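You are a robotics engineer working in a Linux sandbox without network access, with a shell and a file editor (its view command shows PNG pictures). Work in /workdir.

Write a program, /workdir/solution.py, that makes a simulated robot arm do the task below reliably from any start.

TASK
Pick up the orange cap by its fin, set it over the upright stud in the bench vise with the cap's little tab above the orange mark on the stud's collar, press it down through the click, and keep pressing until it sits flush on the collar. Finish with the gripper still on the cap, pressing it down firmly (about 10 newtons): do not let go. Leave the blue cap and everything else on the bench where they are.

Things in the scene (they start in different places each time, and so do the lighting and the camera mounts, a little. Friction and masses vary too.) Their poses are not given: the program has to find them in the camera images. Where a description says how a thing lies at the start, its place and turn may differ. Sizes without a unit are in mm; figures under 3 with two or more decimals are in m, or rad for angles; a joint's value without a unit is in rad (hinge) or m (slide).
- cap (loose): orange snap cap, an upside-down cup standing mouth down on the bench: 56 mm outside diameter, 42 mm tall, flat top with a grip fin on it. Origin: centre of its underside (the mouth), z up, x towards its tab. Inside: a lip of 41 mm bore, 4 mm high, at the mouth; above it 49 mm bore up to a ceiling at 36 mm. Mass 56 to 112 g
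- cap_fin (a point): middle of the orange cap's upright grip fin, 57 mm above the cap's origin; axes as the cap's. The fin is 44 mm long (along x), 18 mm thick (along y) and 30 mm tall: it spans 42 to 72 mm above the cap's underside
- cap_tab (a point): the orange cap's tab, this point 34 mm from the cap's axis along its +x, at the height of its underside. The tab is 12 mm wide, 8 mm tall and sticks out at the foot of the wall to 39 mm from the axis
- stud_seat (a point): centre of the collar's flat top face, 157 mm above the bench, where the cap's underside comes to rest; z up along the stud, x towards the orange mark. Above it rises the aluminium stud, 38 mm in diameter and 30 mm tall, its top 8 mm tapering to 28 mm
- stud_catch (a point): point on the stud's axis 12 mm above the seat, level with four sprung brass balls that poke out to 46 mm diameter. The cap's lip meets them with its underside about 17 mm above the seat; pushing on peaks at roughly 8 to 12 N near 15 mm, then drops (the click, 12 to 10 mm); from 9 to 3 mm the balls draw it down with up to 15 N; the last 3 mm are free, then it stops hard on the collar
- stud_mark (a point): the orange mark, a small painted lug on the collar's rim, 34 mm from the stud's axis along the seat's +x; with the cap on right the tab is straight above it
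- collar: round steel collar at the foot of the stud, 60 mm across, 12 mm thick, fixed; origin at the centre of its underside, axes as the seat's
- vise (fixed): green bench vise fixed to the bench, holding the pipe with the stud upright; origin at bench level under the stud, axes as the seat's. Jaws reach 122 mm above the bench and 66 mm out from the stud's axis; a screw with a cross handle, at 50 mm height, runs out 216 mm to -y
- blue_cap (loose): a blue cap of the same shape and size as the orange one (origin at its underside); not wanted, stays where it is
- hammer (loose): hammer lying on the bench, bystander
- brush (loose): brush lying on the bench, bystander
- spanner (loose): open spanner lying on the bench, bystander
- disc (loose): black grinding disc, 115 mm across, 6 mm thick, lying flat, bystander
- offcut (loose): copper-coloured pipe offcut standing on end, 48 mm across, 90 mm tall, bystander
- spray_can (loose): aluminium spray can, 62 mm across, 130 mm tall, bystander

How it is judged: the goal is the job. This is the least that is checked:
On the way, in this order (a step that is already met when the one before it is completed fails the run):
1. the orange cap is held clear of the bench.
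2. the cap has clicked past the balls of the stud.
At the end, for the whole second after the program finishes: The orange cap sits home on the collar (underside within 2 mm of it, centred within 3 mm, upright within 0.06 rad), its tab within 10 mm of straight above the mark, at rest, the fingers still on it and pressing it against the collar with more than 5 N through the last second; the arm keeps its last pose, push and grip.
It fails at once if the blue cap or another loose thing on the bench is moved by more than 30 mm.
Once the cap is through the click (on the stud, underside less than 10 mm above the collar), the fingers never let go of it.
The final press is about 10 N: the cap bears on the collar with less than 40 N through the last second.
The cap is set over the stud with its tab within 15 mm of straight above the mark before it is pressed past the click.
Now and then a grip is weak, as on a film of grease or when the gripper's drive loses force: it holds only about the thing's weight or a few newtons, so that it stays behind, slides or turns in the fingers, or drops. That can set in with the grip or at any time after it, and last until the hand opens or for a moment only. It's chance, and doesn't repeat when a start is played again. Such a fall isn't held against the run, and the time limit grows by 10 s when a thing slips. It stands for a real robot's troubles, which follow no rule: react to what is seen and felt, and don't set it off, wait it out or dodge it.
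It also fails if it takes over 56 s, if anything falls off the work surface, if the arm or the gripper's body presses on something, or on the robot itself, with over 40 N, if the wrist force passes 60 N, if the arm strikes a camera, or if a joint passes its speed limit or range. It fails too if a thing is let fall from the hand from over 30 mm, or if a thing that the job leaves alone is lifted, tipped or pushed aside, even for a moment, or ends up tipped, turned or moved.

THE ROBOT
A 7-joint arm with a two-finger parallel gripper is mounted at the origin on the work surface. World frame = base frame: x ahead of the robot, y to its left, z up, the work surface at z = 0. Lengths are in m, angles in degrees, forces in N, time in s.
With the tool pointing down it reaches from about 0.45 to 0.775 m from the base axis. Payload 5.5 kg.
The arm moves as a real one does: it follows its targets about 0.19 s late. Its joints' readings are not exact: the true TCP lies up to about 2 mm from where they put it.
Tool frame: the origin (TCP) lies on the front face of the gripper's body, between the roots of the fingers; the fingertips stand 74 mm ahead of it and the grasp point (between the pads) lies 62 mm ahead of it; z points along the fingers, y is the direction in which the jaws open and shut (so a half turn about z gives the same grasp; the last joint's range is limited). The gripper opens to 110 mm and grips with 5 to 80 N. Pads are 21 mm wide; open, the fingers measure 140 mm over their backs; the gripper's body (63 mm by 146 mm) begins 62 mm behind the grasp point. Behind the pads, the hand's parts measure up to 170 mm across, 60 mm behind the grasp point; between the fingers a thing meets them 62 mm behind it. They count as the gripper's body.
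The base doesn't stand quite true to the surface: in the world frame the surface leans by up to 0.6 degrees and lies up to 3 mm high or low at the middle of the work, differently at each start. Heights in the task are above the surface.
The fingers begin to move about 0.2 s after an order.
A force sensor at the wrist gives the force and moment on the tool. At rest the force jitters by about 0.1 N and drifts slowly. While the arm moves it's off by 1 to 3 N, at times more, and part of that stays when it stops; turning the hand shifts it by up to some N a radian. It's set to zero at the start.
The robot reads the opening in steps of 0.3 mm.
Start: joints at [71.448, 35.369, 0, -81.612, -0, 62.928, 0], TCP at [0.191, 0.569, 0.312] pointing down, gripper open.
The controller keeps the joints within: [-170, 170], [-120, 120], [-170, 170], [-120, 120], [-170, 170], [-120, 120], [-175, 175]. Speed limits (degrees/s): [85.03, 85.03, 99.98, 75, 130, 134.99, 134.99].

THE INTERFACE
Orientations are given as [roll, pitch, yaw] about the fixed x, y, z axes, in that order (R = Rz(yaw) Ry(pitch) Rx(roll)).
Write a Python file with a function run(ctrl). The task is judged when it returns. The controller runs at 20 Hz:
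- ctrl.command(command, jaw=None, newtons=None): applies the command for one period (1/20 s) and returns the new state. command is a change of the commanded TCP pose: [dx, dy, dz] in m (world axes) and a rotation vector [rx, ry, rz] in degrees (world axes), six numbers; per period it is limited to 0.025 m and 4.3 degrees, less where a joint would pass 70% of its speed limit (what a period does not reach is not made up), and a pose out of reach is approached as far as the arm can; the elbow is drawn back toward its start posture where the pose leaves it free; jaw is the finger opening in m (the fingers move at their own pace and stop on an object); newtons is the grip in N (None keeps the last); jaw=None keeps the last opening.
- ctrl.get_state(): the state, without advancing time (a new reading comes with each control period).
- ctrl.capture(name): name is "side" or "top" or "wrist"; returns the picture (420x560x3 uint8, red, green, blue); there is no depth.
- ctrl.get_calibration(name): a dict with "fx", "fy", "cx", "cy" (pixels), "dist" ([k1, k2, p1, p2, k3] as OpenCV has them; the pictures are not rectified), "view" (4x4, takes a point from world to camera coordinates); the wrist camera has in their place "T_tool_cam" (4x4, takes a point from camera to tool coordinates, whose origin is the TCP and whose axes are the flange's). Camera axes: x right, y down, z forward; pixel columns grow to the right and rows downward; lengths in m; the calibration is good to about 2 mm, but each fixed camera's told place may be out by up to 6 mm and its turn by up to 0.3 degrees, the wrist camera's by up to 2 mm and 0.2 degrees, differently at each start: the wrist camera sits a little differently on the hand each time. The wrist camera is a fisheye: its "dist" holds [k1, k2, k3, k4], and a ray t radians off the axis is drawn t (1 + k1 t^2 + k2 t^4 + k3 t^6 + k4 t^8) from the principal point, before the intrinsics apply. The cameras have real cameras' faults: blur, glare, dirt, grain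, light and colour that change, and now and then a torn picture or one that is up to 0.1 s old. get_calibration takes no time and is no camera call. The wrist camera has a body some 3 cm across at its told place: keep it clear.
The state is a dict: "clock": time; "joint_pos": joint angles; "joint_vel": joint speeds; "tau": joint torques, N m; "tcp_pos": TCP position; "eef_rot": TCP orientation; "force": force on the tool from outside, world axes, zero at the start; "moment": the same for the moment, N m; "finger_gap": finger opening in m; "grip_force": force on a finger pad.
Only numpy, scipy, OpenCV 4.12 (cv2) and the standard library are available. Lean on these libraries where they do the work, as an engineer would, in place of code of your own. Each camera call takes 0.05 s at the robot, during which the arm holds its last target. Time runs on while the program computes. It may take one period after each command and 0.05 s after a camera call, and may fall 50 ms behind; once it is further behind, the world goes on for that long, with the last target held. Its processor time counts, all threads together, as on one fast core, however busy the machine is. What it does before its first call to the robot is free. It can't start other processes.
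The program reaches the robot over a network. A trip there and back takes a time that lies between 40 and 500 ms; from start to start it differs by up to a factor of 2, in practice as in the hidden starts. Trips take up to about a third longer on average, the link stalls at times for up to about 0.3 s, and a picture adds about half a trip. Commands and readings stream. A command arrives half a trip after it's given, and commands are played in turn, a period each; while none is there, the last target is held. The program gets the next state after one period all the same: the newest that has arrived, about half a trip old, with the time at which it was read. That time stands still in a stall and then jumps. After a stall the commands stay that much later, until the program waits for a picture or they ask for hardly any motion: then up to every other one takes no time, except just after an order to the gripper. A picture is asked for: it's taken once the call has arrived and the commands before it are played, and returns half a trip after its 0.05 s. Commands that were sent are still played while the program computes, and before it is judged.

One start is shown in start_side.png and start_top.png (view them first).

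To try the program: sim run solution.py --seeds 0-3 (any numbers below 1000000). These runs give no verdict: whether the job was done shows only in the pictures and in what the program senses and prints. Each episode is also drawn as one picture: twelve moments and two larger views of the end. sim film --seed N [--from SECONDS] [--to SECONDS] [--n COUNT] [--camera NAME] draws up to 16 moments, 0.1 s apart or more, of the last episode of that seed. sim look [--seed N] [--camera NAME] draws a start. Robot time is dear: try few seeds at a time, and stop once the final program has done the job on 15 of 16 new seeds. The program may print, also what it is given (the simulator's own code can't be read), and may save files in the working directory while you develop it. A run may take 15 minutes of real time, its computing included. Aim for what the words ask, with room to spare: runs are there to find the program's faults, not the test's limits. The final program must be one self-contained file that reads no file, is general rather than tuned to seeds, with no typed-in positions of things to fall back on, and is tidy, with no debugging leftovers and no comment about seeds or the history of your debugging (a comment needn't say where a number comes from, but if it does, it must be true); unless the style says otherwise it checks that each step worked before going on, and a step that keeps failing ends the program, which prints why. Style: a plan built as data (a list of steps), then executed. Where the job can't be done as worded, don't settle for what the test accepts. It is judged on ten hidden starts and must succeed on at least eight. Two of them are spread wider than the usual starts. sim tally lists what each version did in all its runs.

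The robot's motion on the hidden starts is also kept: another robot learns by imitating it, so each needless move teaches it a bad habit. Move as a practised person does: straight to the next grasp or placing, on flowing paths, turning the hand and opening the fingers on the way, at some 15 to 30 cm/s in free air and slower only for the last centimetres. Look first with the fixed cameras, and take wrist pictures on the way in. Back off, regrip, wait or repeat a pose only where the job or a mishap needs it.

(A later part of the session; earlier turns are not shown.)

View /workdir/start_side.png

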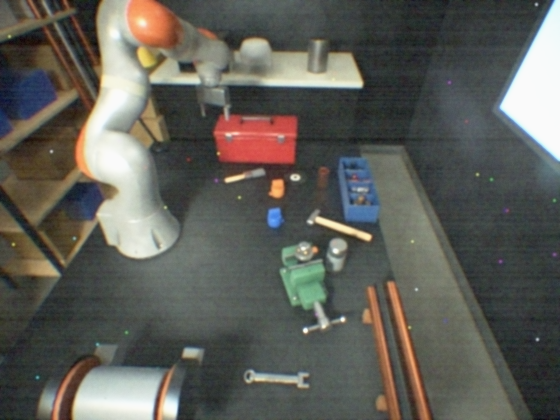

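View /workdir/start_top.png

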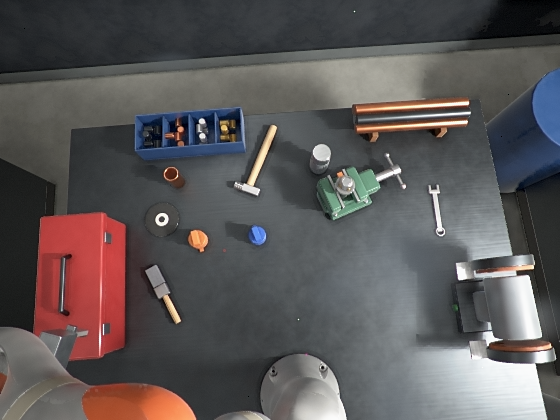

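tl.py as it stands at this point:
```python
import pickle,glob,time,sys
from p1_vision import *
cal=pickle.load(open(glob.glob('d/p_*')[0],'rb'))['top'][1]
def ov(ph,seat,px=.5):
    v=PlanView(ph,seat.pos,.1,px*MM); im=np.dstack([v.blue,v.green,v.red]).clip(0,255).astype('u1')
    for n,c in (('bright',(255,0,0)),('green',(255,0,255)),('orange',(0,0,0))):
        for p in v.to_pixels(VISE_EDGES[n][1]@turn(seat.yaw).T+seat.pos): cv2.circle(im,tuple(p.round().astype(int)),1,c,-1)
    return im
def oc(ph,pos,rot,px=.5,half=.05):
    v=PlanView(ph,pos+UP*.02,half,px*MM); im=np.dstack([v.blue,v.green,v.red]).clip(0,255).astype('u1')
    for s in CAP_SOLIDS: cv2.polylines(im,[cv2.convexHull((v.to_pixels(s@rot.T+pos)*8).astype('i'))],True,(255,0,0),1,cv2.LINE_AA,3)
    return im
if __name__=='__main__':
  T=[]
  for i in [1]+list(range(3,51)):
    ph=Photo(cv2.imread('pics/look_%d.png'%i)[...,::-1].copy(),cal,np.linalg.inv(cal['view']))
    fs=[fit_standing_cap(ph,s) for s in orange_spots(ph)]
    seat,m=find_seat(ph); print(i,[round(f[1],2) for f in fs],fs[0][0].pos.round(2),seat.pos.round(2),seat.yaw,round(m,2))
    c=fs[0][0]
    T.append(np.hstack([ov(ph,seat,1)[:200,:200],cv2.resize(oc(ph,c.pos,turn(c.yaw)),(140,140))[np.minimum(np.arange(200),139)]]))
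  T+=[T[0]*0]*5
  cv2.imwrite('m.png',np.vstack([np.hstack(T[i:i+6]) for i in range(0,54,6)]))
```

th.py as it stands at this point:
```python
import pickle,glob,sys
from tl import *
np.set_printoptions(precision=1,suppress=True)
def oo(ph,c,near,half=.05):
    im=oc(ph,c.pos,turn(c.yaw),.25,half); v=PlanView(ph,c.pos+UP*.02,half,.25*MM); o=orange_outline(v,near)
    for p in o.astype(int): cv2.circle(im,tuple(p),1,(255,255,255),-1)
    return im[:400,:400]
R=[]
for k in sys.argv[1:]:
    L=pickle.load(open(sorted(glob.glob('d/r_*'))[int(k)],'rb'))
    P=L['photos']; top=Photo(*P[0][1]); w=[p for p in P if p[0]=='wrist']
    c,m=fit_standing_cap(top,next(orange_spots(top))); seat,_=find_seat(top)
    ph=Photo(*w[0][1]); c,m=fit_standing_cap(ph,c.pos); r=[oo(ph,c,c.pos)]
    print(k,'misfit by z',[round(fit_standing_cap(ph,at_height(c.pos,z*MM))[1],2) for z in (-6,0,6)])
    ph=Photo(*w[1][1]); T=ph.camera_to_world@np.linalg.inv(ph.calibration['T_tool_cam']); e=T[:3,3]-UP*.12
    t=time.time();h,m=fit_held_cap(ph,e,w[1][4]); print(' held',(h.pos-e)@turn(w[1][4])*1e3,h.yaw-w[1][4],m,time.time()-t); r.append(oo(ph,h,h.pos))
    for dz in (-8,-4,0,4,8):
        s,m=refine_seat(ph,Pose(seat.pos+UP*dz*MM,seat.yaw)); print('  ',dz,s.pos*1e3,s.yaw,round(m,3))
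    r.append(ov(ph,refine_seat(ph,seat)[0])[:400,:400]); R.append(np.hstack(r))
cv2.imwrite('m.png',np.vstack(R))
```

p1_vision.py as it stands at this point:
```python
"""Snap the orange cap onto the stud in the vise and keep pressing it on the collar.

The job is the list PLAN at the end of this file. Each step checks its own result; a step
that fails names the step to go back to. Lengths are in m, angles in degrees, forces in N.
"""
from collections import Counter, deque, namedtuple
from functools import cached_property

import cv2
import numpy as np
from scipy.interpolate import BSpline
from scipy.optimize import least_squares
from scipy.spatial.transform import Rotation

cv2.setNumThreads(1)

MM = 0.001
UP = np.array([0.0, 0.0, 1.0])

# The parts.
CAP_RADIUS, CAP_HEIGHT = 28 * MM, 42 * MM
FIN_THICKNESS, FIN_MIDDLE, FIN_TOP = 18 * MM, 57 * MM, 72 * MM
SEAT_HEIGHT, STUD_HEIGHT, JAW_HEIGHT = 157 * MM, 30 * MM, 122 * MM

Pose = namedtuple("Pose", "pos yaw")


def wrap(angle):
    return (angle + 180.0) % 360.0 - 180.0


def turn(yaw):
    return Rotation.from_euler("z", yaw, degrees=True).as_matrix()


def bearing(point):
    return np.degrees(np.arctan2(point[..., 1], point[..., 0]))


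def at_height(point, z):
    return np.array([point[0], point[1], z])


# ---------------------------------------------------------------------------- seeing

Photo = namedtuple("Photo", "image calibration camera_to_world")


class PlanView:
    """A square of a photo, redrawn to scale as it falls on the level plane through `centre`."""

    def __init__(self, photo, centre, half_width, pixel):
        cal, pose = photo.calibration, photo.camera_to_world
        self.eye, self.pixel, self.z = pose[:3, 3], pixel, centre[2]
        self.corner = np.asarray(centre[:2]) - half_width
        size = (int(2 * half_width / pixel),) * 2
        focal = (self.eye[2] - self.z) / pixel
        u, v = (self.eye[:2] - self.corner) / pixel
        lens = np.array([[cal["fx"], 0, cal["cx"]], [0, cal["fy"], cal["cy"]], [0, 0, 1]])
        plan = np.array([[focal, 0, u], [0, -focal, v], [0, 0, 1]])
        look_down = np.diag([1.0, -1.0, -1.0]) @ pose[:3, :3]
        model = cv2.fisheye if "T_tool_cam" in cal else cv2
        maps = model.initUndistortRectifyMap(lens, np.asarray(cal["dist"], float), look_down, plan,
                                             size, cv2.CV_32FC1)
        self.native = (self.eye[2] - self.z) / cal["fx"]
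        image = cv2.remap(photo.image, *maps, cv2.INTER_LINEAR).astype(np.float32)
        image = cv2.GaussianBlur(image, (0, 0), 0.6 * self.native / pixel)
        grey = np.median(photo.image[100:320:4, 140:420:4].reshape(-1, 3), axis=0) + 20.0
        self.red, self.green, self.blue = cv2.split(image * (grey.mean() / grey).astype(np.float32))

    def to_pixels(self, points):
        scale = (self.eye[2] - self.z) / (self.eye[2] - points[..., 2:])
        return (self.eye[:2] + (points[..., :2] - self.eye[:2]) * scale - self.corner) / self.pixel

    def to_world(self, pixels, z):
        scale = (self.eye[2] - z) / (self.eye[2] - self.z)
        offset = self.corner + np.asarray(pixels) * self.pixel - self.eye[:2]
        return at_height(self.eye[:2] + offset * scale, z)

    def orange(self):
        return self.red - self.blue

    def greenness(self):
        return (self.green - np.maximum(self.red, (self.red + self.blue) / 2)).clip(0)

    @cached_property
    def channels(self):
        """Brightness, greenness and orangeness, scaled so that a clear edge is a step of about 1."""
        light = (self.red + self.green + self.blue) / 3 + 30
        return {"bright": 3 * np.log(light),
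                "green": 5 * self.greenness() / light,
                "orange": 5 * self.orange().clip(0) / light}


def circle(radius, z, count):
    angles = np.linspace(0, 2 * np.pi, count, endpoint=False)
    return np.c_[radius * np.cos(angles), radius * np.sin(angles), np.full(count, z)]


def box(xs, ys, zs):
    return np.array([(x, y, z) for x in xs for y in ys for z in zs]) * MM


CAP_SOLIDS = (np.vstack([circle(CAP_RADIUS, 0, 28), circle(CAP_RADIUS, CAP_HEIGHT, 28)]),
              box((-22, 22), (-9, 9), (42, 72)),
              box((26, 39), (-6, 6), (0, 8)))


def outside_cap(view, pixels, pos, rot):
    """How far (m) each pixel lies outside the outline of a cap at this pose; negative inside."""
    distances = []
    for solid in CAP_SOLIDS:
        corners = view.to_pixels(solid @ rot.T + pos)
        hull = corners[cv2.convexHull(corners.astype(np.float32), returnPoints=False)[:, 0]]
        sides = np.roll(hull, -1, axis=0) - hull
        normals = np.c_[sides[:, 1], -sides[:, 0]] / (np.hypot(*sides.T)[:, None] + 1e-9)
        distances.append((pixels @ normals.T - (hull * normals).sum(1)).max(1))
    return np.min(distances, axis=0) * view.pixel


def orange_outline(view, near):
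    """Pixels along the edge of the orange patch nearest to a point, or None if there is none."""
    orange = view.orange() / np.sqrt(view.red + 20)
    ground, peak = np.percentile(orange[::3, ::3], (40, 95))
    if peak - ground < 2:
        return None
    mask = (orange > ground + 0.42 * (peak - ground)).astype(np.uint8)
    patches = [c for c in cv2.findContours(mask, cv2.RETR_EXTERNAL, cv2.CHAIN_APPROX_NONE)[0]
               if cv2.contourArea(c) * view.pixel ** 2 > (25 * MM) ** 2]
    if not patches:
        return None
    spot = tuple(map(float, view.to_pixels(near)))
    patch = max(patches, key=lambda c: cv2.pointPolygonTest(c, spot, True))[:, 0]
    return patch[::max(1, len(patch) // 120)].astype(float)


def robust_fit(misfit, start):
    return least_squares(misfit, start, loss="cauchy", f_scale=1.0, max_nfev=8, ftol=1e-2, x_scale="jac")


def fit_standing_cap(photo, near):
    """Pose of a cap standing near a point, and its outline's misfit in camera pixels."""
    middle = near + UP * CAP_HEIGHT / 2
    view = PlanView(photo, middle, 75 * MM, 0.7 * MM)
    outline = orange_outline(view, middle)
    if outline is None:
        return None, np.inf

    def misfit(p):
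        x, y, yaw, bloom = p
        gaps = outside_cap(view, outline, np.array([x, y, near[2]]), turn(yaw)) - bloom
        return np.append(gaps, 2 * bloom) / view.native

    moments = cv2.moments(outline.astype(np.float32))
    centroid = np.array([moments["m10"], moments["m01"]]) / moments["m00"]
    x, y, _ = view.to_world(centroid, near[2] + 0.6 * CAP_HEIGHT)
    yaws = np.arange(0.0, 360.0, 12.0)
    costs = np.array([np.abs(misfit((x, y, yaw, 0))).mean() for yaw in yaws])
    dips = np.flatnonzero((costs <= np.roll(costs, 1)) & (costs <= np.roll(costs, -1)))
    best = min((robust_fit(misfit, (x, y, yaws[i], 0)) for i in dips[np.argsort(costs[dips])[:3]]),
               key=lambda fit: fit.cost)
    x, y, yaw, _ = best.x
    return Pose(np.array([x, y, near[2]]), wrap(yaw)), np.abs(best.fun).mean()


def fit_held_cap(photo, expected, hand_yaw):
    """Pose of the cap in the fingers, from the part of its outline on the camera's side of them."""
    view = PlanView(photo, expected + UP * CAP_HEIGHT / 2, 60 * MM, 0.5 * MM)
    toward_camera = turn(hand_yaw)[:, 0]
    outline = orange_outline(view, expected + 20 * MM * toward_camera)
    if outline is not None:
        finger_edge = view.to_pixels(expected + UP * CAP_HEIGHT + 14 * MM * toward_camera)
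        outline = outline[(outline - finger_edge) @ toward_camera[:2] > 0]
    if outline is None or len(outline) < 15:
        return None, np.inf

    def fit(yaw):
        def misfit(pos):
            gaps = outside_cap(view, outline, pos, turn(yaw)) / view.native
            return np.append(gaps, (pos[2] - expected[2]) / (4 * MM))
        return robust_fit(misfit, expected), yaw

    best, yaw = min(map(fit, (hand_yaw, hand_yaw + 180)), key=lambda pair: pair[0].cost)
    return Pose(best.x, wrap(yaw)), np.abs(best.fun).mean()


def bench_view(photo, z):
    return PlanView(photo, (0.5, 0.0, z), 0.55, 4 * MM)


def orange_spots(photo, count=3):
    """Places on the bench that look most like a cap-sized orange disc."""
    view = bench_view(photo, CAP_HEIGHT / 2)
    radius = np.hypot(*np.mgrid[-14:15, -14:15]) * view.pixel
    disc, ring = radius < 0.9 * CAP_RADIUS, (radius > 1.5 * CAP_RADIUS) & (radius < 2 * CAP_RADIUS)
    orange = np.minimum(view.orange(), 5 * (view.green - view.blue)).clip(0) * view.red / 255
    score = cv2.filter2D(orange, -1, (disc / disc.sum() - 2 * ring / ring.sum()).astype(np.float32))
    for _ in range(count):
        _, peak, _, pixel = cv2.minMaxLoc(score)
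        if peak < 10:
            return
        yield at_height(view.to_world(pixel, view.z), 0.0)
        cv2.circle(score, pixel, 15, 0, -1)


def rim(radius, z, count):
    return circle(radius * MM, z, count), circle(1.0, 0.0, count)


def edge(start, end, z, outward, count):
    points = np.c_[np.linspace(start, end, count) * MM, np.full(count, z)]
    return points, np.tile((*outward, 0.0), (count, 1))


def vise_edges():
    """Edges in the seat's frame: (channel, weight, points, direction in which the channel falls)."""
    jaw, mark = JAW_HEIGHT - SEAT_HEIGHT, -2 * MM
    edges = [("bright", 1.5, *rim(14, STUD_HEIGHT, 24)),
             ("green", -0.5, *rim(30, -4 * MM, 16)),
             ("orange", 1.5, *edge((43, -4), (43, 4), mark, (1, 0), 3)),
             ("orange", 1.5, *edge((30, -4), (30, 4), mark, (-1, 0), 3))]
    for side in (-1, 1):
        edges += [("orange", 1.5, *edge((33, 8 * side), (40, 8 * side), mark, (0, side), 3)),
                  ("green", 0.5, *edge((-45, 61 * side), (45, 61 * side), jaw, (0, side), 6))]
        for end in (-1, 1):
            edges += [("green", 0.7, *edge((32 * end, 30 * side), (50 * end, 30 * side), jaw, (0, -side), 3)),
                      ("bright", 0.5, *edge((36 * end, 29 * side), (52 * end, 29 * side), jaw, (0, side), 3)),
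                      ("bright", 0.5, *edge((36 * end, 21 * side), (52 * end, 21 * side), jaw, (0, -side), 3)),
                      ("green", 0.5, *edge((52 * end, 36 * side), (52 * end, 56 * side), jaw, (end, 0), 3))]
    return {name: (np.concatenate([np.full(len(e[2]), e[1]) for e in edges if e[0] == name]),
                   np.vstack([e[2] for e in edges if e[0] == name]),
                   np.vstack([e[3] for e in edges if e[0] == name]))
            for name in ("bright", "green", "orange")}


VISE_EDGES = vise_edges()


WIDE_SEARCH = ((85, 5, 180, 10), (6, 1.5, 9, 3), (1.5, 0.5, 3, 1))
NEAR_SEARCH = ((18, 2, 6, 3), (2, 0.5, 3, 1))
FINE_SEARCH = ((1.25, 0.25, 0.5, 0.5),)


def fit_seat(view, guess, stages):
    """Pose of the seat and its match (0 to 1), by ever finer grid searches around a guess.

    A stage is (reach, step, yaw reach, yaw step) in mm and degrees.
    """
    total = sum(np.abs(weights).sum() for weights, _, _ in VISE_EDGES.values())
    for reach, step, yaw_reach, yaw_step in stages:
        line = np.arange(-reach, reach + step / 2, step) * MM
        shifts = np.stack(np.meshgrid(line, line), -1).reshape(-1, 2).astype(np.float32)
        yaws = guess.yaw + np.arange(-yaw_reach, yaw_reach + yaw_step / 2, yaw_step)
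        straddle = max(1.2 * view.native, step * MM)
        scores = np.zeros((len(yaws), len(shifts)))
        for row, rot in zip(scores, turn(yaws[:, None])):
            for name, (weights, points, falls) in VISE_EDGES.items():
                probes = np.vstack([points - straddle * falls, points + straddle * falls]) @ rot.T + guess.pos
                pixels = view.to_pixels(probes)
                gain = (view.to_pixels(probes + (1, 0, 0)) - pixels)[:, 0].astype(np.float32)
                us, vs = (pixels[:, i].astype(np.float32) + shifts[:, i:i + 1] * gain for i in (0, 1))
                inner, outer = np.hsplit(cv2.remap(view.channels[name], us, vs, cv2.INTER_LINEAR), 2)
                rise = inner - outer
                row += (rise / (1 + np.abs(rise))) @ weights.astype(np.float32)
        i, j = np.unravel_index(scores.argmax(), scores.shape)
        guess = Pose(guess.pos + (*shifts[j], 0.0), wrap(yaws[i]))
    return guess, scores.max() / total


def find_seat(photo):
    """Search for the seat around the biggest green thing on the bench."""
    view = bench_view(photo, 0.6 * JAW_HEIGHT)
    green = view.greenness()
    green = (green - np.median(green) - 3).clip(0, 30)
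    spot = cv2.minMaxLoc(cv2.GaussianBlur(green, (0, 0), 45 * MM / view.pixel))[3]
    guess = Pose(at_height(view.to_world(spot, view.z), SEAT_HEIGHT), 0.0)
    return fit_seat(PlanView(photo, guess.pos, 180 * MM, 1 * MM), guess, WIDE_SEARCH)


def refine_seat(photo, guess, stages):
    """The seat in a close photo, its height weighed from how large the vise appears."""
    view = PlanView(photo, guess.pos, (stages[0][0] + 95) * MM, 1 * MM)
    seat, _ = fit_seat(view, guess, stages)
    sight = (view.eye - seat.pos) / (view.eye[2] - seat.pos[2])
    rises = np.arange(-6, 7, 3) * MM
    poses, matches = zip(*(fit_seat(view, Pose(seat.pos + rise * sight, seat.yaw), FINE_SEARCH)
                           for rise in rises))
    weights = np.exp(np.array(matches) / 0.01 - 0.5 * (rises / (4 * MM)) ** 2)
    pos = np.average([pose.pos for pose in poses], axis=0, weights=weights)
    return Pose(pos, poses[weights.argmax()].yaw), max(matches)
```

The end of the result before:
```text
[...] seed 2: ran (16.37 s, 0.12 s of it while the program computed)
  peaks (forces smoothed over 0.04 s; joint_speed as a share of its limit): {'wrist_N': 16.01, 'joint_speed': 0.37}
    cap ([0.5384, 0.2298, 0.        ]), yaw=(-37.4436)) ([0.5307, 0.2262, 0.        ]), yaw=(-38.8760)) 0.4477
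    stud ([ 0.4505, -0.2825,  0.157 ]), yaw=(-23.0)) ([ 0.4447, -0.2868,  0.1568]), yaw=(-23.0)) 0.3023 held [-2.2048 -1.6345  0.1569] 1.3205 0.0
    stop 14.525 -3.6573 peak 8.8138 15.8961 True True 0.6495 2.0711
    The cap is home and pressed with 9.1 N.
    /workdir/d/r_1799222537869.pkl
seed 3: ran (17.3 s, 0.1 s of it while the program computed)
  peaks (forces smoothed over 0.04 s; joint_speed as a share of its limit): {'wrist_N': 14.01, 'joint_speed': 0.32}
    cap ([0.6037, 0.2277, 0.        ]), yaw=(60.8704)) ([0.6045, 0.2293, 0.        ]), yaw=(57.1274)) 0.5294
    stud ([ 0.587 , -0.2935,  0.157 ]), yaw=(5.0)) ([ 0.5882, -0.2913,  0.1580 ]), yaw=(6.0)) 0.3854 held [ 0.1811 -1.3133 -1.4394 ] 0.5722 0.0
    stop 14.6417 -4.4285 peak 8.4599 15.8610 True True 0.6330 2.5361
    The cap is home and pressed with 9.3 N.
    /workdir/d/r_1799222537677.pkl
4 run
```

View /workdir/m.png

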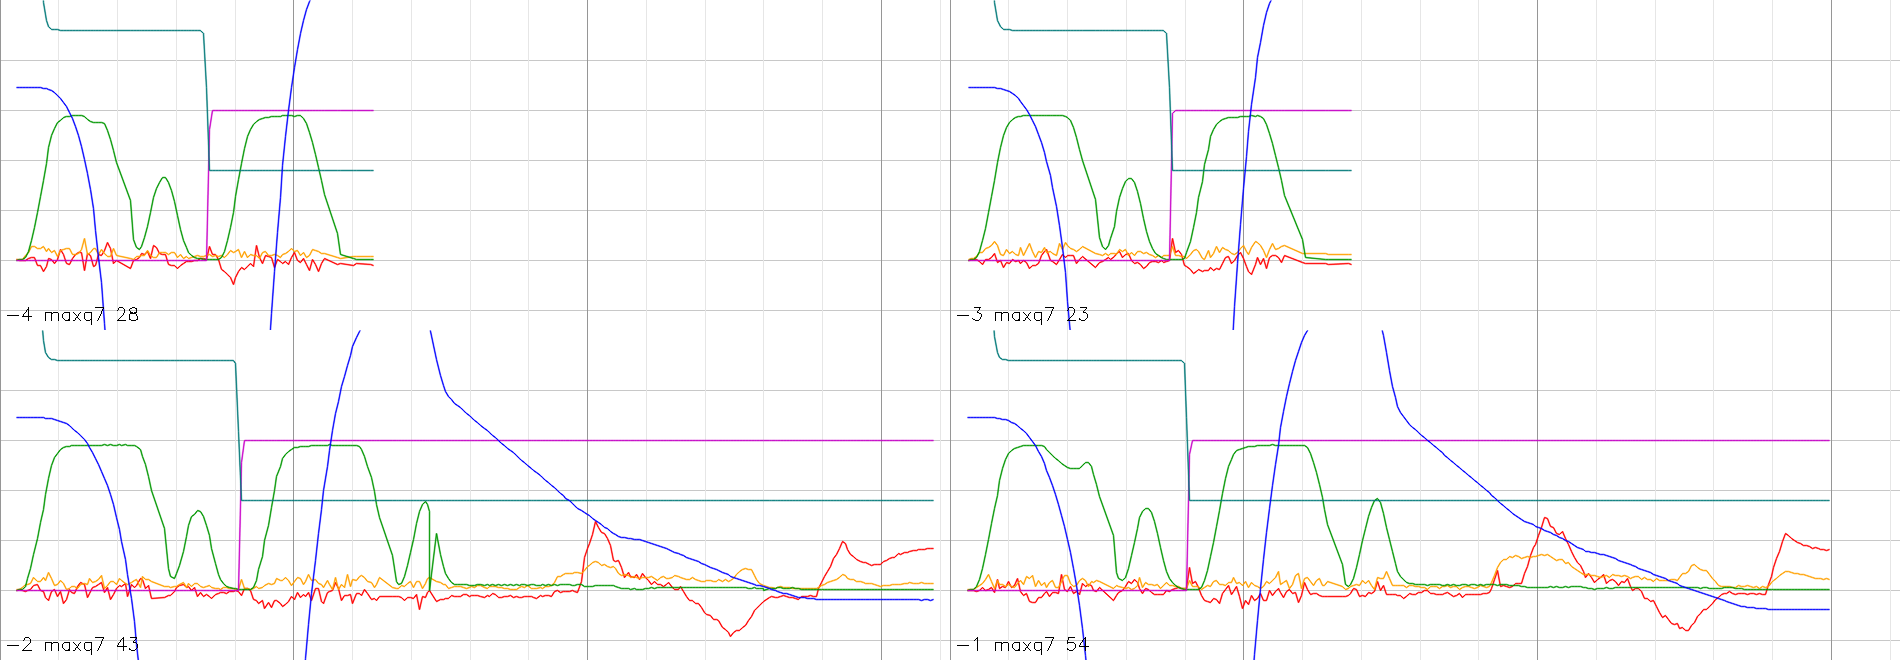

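```bash
cd /workdir; python3 - <<'E'
s=open('th.py').read()
a=s.index("    for dz in"); b=s.index("    r.append(ov(")
s=s[:a]+s[b:]
s=s.replace("refine_seat(ph,seat)","refine_seat(ph,seat,NEAR_SEARCH)").replace("R.append(np.hstack(r))","r.append(cv2.resize(ph.image[120:320,200:400,::-1],(400,400))); R.append(np.hstack(r))")
s=s.replace("    print(k,'misfit by z'","    #")
open('th.py','w').write(s)
E
python3 th.py -4 -3 -2 -1
```

View /workdir/m.png

```text
 held [-4.   0.8 -0.8] -1.4210854715202004e-14 1.809629118987467 0.012055397033691406
 held [-0.7 -2.2 -3.5] 7.105427357601002e-15 2.230587313865619 0.012122392654418945
 held [ 0.2 -1.3 -1.4] 0.0 0.5722867578628599 0.014399051666259766
 held [-2.2 -1.7  0.1] -1.4210854715202004e-14 1.3165635638469262 0.012101173400878906
```

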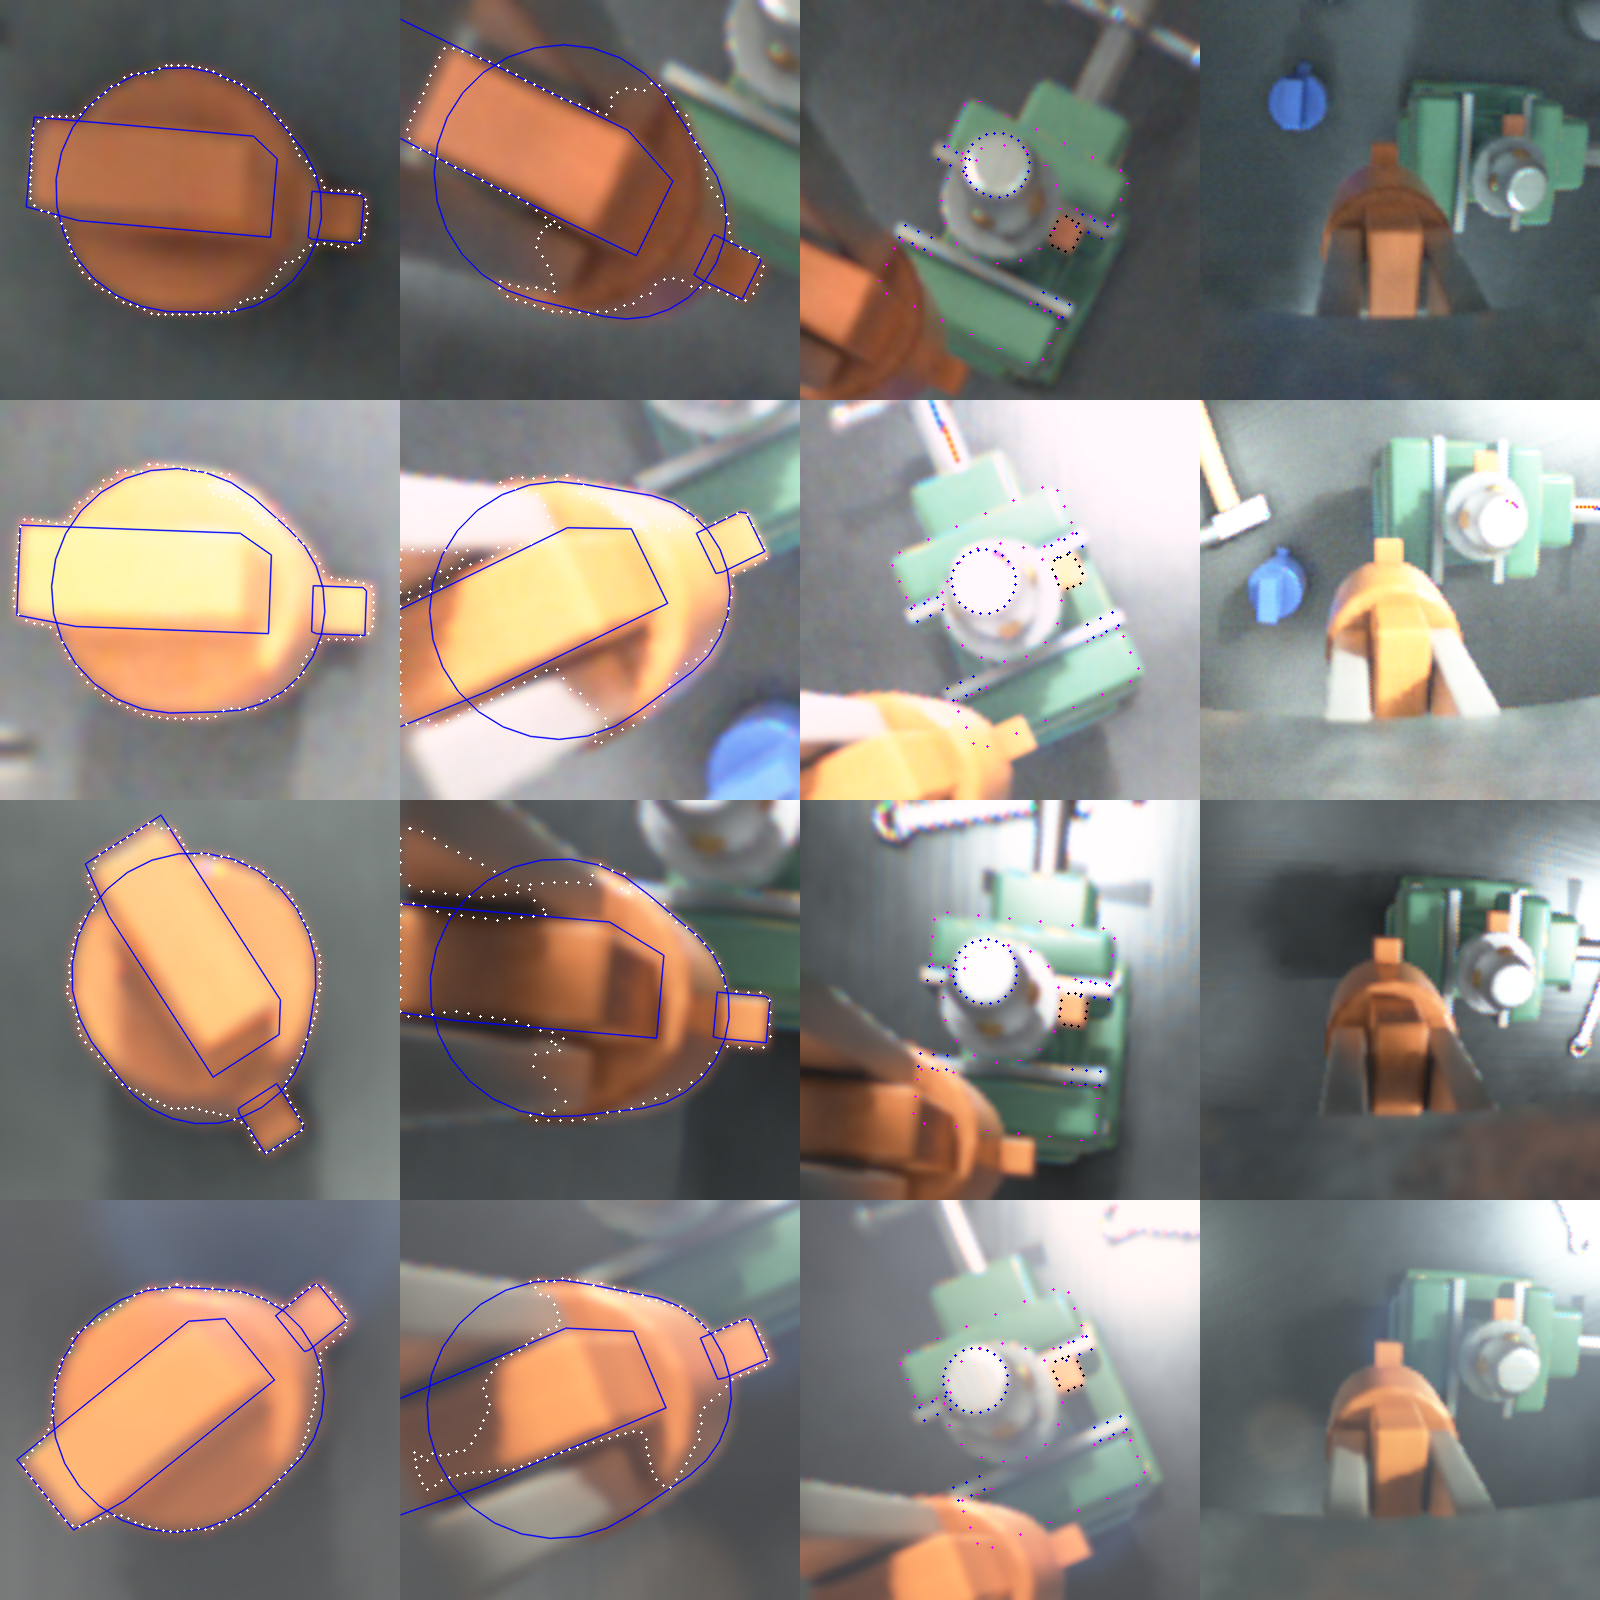

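```bash
cd /workdir; python3 - <<'E'
s=open('p1_vision.py').read()
a=s.index('def fit_held_cap'); b=s.index('def bench_view'); s=s[:a]+s[b:]
a=s.index('def rim(')
s=s[:a]+'''def arc(radius, z, angles):
    normals = turn(np.asarray(angles, float)[:, None])[:, :, 0]
    return radius * normals + z * UP, normals


def line(start, end, outward, count):
    """Points from `start` to `end` (in mm), each with the same level normal."""
    return np.linspace(start, end, count) * MM, np.tile((*outward, 0.0), (count, 1))


def by_channel(edges):
    """Group (channel, weight, points, normals) edges; a channel falls along the normal if weight > 0."""
    return {name: (np.concatenate([np.full(len(e[2]), e[1], np.float32) for e in edges if e[0] == name]),
                   np.vstack([e[2] for e in edges if e[0] == name]),
                   np.vstack([e[3] for e in edges if e[0] == name]))
            for name in sorted({e[0] for e in edges})}


def vise_edges():
    """Stud top, collar, mark, jaws and steel jaw plates, in the seat's frame."""
    jaw = (JAW_HEIGHT - SEAT_HEIGHT) / MM
    edges = [("bright", 1.5, *arc(14 * MM, STUD_HEIGHT, range(0, 360, 15))),
             ("green", -0.5, *arc(30 * MM, -4 * MM, range(0, 360, 24))),
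             ("orange", 1.5, *line((43, -4, -2), (43, 4, -2), (1, 0), 3)),
             ("orange", 1.5, *line((30, -4, -2), (30, 4, -2), (-1, 0), 3))]
    for y in (-1, 1):
        edges += [("orange", 1.5, *line((33, 8 * y, -2), (40, 8 * y, -2), (0, y), 3)),
                  ("green", 0.5, *line((-45, 61 * y, jaw), (45, 61 * y, jaw), (0, y), 6))]
        for x in (-1, 1):
            edges += [("green", 0.7, *line((32 * x, 30 * y, jaw), (50 * x, 30 * y, jaw), (0, -y), 3)),
                      ("green", 0.5, *line((52 * x, 36 * y, jaw), (52 * x, 56 * y, jaw), (x, 0), 3)),
                      ("bright", 0.5, *line((36 * x, 29 * y, jaw), (52 * x, 29 * y, jaw), (0, y), 3)),
                      ("bright", 0.5, *line((36 * x, 21 * y, jaw), (52 * x, 21 * y, jaw), (0, -y), 3))]
    return by_channel(edges)


def held_cap_edges(eye, tab_in_view):
    """The part of the held cap's outline that the fingers leave in view from `eye` (x towards it)."""
    spread = np.degrees(np.arccos(CAP_RADIUS / np.hypot(*eye[:2])))
    tangents = bearing(eye) + np.array([-spread, spread])
    mouth = np.linspace(*tangents, 24)
    edges = [arc(CAP_RADIUS, z, tangents) for z in np.linspace(0.1, 0.9, 7) * CAP_HEIGHT]
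    if tab_in_view:
        mouth = mouth[np.abs(mouth) > 17]
        edges += [line((39, -4, 3), (39, 4, 3), (1, 0), 8)]
        edges += [line((31, 6 * y, 4), (37, 6 * y, 4), (0, y), 5) for y in (-1, 1)]
    return by_channel([("warm", 1.0, *edge) for edge in edges + [arc(CAP_RADIUS, 0.0, mouth)]])


VISE_EDGES = vise_edges()

# Grid searches, coarse to fine: (reach, step, yaw reach, yaw step) in mm and degrees.
WIDE_SEARCH = ((85, 5, 180, 10), (6, 1.5, 9, 3), (1.5, 0.5, 3, 1))
NEAR_SEARCH = ((18, 2, 6, 3), (2, 0.5, 3, 1))
FINE_SEARCH = ((1.25, 0.25, 0.5, 0.5),)
HELD_SEARCH = ((12, 1, 0, 1), (1, 0.25, 0, 1))


def fit_edges(view, edges, guess, stages):
    """The pose near a guess at which a model's edges match the view best, and that match (0 to 1)."""
    total = sum(np.abs(weights).sum() for weights, _, _ in edges.values())
    for reach, step, yaw_reach, yaw_step in stages:
        steps = np.arange(-reach, reach + step / 2, step) * MM
        shifts = np.stack(np.meshgrid(steps, steps), -1).reshape(-1, 2).astype(np.float32)
        yaws = guess.yaw + np.arange(-yaw_reach, yaw_reach + yaw_step / 2, yaw_step)
        straddle = max(1.2 * view.native, step * MM)
        scores = np.zeros((len(yaws), len(shifts)))
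        for row, rot in zip(scores, turn(yaws[:, None])):
            for name, (weights, points, normals) in edges.items():
                probes = np.vstack([points - straddle * normals, points + straddle * normals])
                probes = probes @ rot.T + guess.pos
                pixels = view.to_pixels(probes)
                gain = (view.to_pixels(probes + (1, 0, 0)) - pixels)[:, 0].astype(np.float32)
                us, vs = (pixels[:, i].astype(np.float32) + shifts[:, i:i + 1] * gain for i in (0, 1))
                inner, outer = np.hsplit(cv2.remap(view.channels[name], us, vs, cv2.INTER_LINEAR), 2)
                row += ((inner - outer) / (1 + np.abs(inner - outer))) @ weights
        i, j = np.unravel_index(scores.argmax(), scores.shape)
        guess = Pose(guess.pos + (*shifts[j], 0.0), wrap(yaws[i]))
    return guess, scores.max() / total


def fit_along_sight(view, edges, guess, stages, rises, spread):
    """Like fit_edges, but also weighs a list of heights by how well the model's apparent size fits."""
    sight = (view.eye - guess.pos) / (view.eye[2] - guess.pos[2])
    poses, matches = zip(*(fit_edges(view, edges, Pose(guess.pos + rise * sight, guess.yaw), stages)
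                           for rise in rises))
    weights = np.exp(np.array(matches) / 0.01 - np.abs(rises) / spread)
    pos = np.average([pose.pos for pose in poses], axis=0, weights=weights)
    return Pose(pos, poses[weights.argmax()].yaw), max(matches)


def find_seat(photo):
    """Search for the seat around the biggest green thing on the bench."""
    view = bench_view(photo, 0.6 * JAW_HEIGHT)
    green = view.greenness()
    green = (green - np.median(green) - 3).clip(0, 30)
    spot = cv2.minMaxLoc(cv2.GaussianBlur(green, (0, 0), 45 * MM / view.pixel))[3]
    guess = Pose(at_height(view.to_world(spot, view.z), SEAT_HEIGHT), 0.0)
    return fit_edges(PlanView(photo, guess.pos, 180 * MM, 1 * MM), VISE_EDGES, guess, WIDE_SEARCH)


def refine_seat(photo, guess, stages):
    guess = Pose(at_height(guess.pos, SEAT_HEIGHT), guess.yaw)
    view = PlanView(photo, guess.pos, (stages[0][0] + 95) * MM, 1 * MM)
    seat, _ = fit_edges(view, VISE_EDGES, guess, stages)
    return fit_along_sight(view, VISE_EDGES, seat, FINE_SEARCH, np.arange(-6, 7, 3) * MM, 4 * MM)


def fit_held_cap(photo, expected, tab_in_view):
    """Where the cap hangs, given its expected place and the hand's yaw. It may have slid down."""
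    view = PlanView(photo, expected.pos, 65 * MM, 0.6 * MM)
    edges = held_cap_edges((view.eye - expected.pos) @ turn(expected.yaw), tab_in_view)
    return fit_along_sight(view, edges, expected, HELD_SEARCH, np.arange(-24, 5, 4) * MM, 2 * MM)
'''
s=s.replace('''"orange": 5 * self.orange().clip(0) / light}''','''"orange": 5 * self.orange().clip(0) / light,
                "warm": 12 * (self.red - (self.green + self.blue) / 2) / light}''').replace("Brightness, greenness and orangeness, scaled","Brightness and three colour measures, scaled")
s=s.replace('''def circle(radius, z, count):
    angles = np.linspace(0, 2 * np.pi, count, endpoint=False)
    return np.c_[radius * np.cos(angles), radius * np.sin(angles), np.full(count, z)]
''','''def arc(radius, z, angles):
    """Points on a level circle, and their outward normals."""
    normals = turn(np.asarray(angles, float)[:, None])[:, :, 0]
    return radius * normals + z * UP, normals
''').replace('''def arc(radius, z, angles):
    normals = turn(np.asarray(angles, float)[:, None])[:, :, 0]
    return radius * normals + z * UP, normals


''','').replace("np.vstack([circle(CAP_RADIUS, 0, 28), circle(CAP_RADIUS, CAP_HEIGHT, 28)])","np.vstack([arc(CAP_RADIUS, z, range(0, 360, 12))[0] for z in (0, CAP_HEIGHT)])")
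open('p1_vision.py','w').write(s)
E
cat > th.py <<'E'
import pickle,glob,sys
from tl import *
np.set_printoptions(precision=1,suppress=True)
R=[]
for k in sys.argv[1:]:
    L=pickle.load(open(sorted(glob.glob('d/r_*'))[int(k)],'rb'))
    P=L['photos']; top=Photo(*P[0][1]); w=[p for p in P if p[0]=='wrist' and p[3][2]>.3 and p[2]['finger_gap']<.02]
    seat,_=find_seat(top)
    for i,p in enumerate(w):
      ph=Photo(*p[1]); T=ph.camera_to_world@np.linalg.inv(ph.calibration['T_tool_cam']); e=T[:3,3]-UP*.12
      o=[]
      for tab in (abs(wrap(p[4]))<90,False):
        t=time.time();h,m=fit_held_cap(ph,Pose(e,p[4]),tab); o+=[(h.pos-e)@turn(p[4])*1e3,'%.2f'%m]; t=time.time()-t
        if i==0 and len(o)==2: R.append(oc(ph,h.pos,turn(h.yaw if tab else h.yaw+180),.33)[:300,:300])
      s,m=refine_seat(ph,seat,NEAR_SEARCH); print(k,*o,'%.3f'%t,s.pos*1e3,s.yaw,'%.2f'%m,'rem',(p[3]-p[2]['tcp_pos'])*1e3)
R+=[R[0]*0]*(-len(R)%6)
cv2.imwrite('m.png',np.vstack([np.hstack(R[i:i+6]) for i in range(0,len(R),6)]))
E
python3 th.py 0 1 2 3 4 5
```

View /workdir/m.png

```text
0 [ 0.  -0.   0.2] 0.76 [-1.5 -0.2  0.9] 0.69 0.006 [ 435.5 -194.8  156.3] -15.0 0.39 rem [-0.1 -2.4  0.1]
1 [-0.9 -1.6  1.2] 0.74 [-1.6 -1.4  2.1] 0.69 0.006 [440.4 -80.2 159.7] -24.5 0.34 rem [-1.5 -1.8  0.4]
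2 [-1.6  1.1  0.5] 0.77 [-2.7  1.   1.2] 0.63 0.006 [538.8 -54.7 158.6] 25.5 0.41 rem [ 0.2 -2.4  0.1]
2 [-1.5  1.3  0.3] 0.77 [-0.7  1.1 -0.1] 0.64 0.006 [538.7 -53.  159. ] 25.5 0.40 rem [ 0.  -0.1  0. ]
2 [-1.6  1.1  0.4] 0.78 [-1.1  1.   0.4] 0.63 0.006 [538.9 -52.9 159.3] 25.5 0.41 rem [ 0. -0.  0.]
2 [-1.6  1.1  0.4] 0.78 [-1.2  0.9  0.5] 0.64 0.006 [538.8 -53.  158.8] 25.0 0.40 rem [ 0. -0.  0.]
3 [ 1.3 -3.   0.3] 0.62 [ 1.4 -2.4  0.7] 0.64 0.006 [ 518.  -128.6  159.6] -24.5 0.22 rem [ 0.4 -2.5  0.1]
3 [ 1.1 -2.8  0.2] 0.61 [ 1.3 -2.4  0.6] 0.62 0.006 [ 517.7 -127.   160.6] -24.5 0.22 rem [ 0. -0.  0.]
3 [ 1.2 -3.   0.1] 0.61 [ 1.3 -2.4  0.5] 0.63 0.006 [ 517.1 -127.1  159.6] -24.5 0.22 rem [0. 0. 0.]
3 [ 1.1 -2.8  0.3] 0.61 [ 1.4 -2.4  0.7] 0.62 0.006 [ 517.2 -127.2  159.7] -24.5 0.21 rem [-0.  0.  0.]
4 [2.3 0.1 0. ] 0.75 [ 1.6 -0.8  1.4] 0.70 0.006 [ 588.2 -291.4  157.8] 6.0 0.39 rem [-0.3 -3.5  0.1]
5 [-0.1 -1.1  1.1] 0.72 [-0.1 -1.1  0.7] 0.62 0.006 [ 444.8 -286.9  157. ] -23.0 0.30 rem [-0.4 -2.2  0.1]
```

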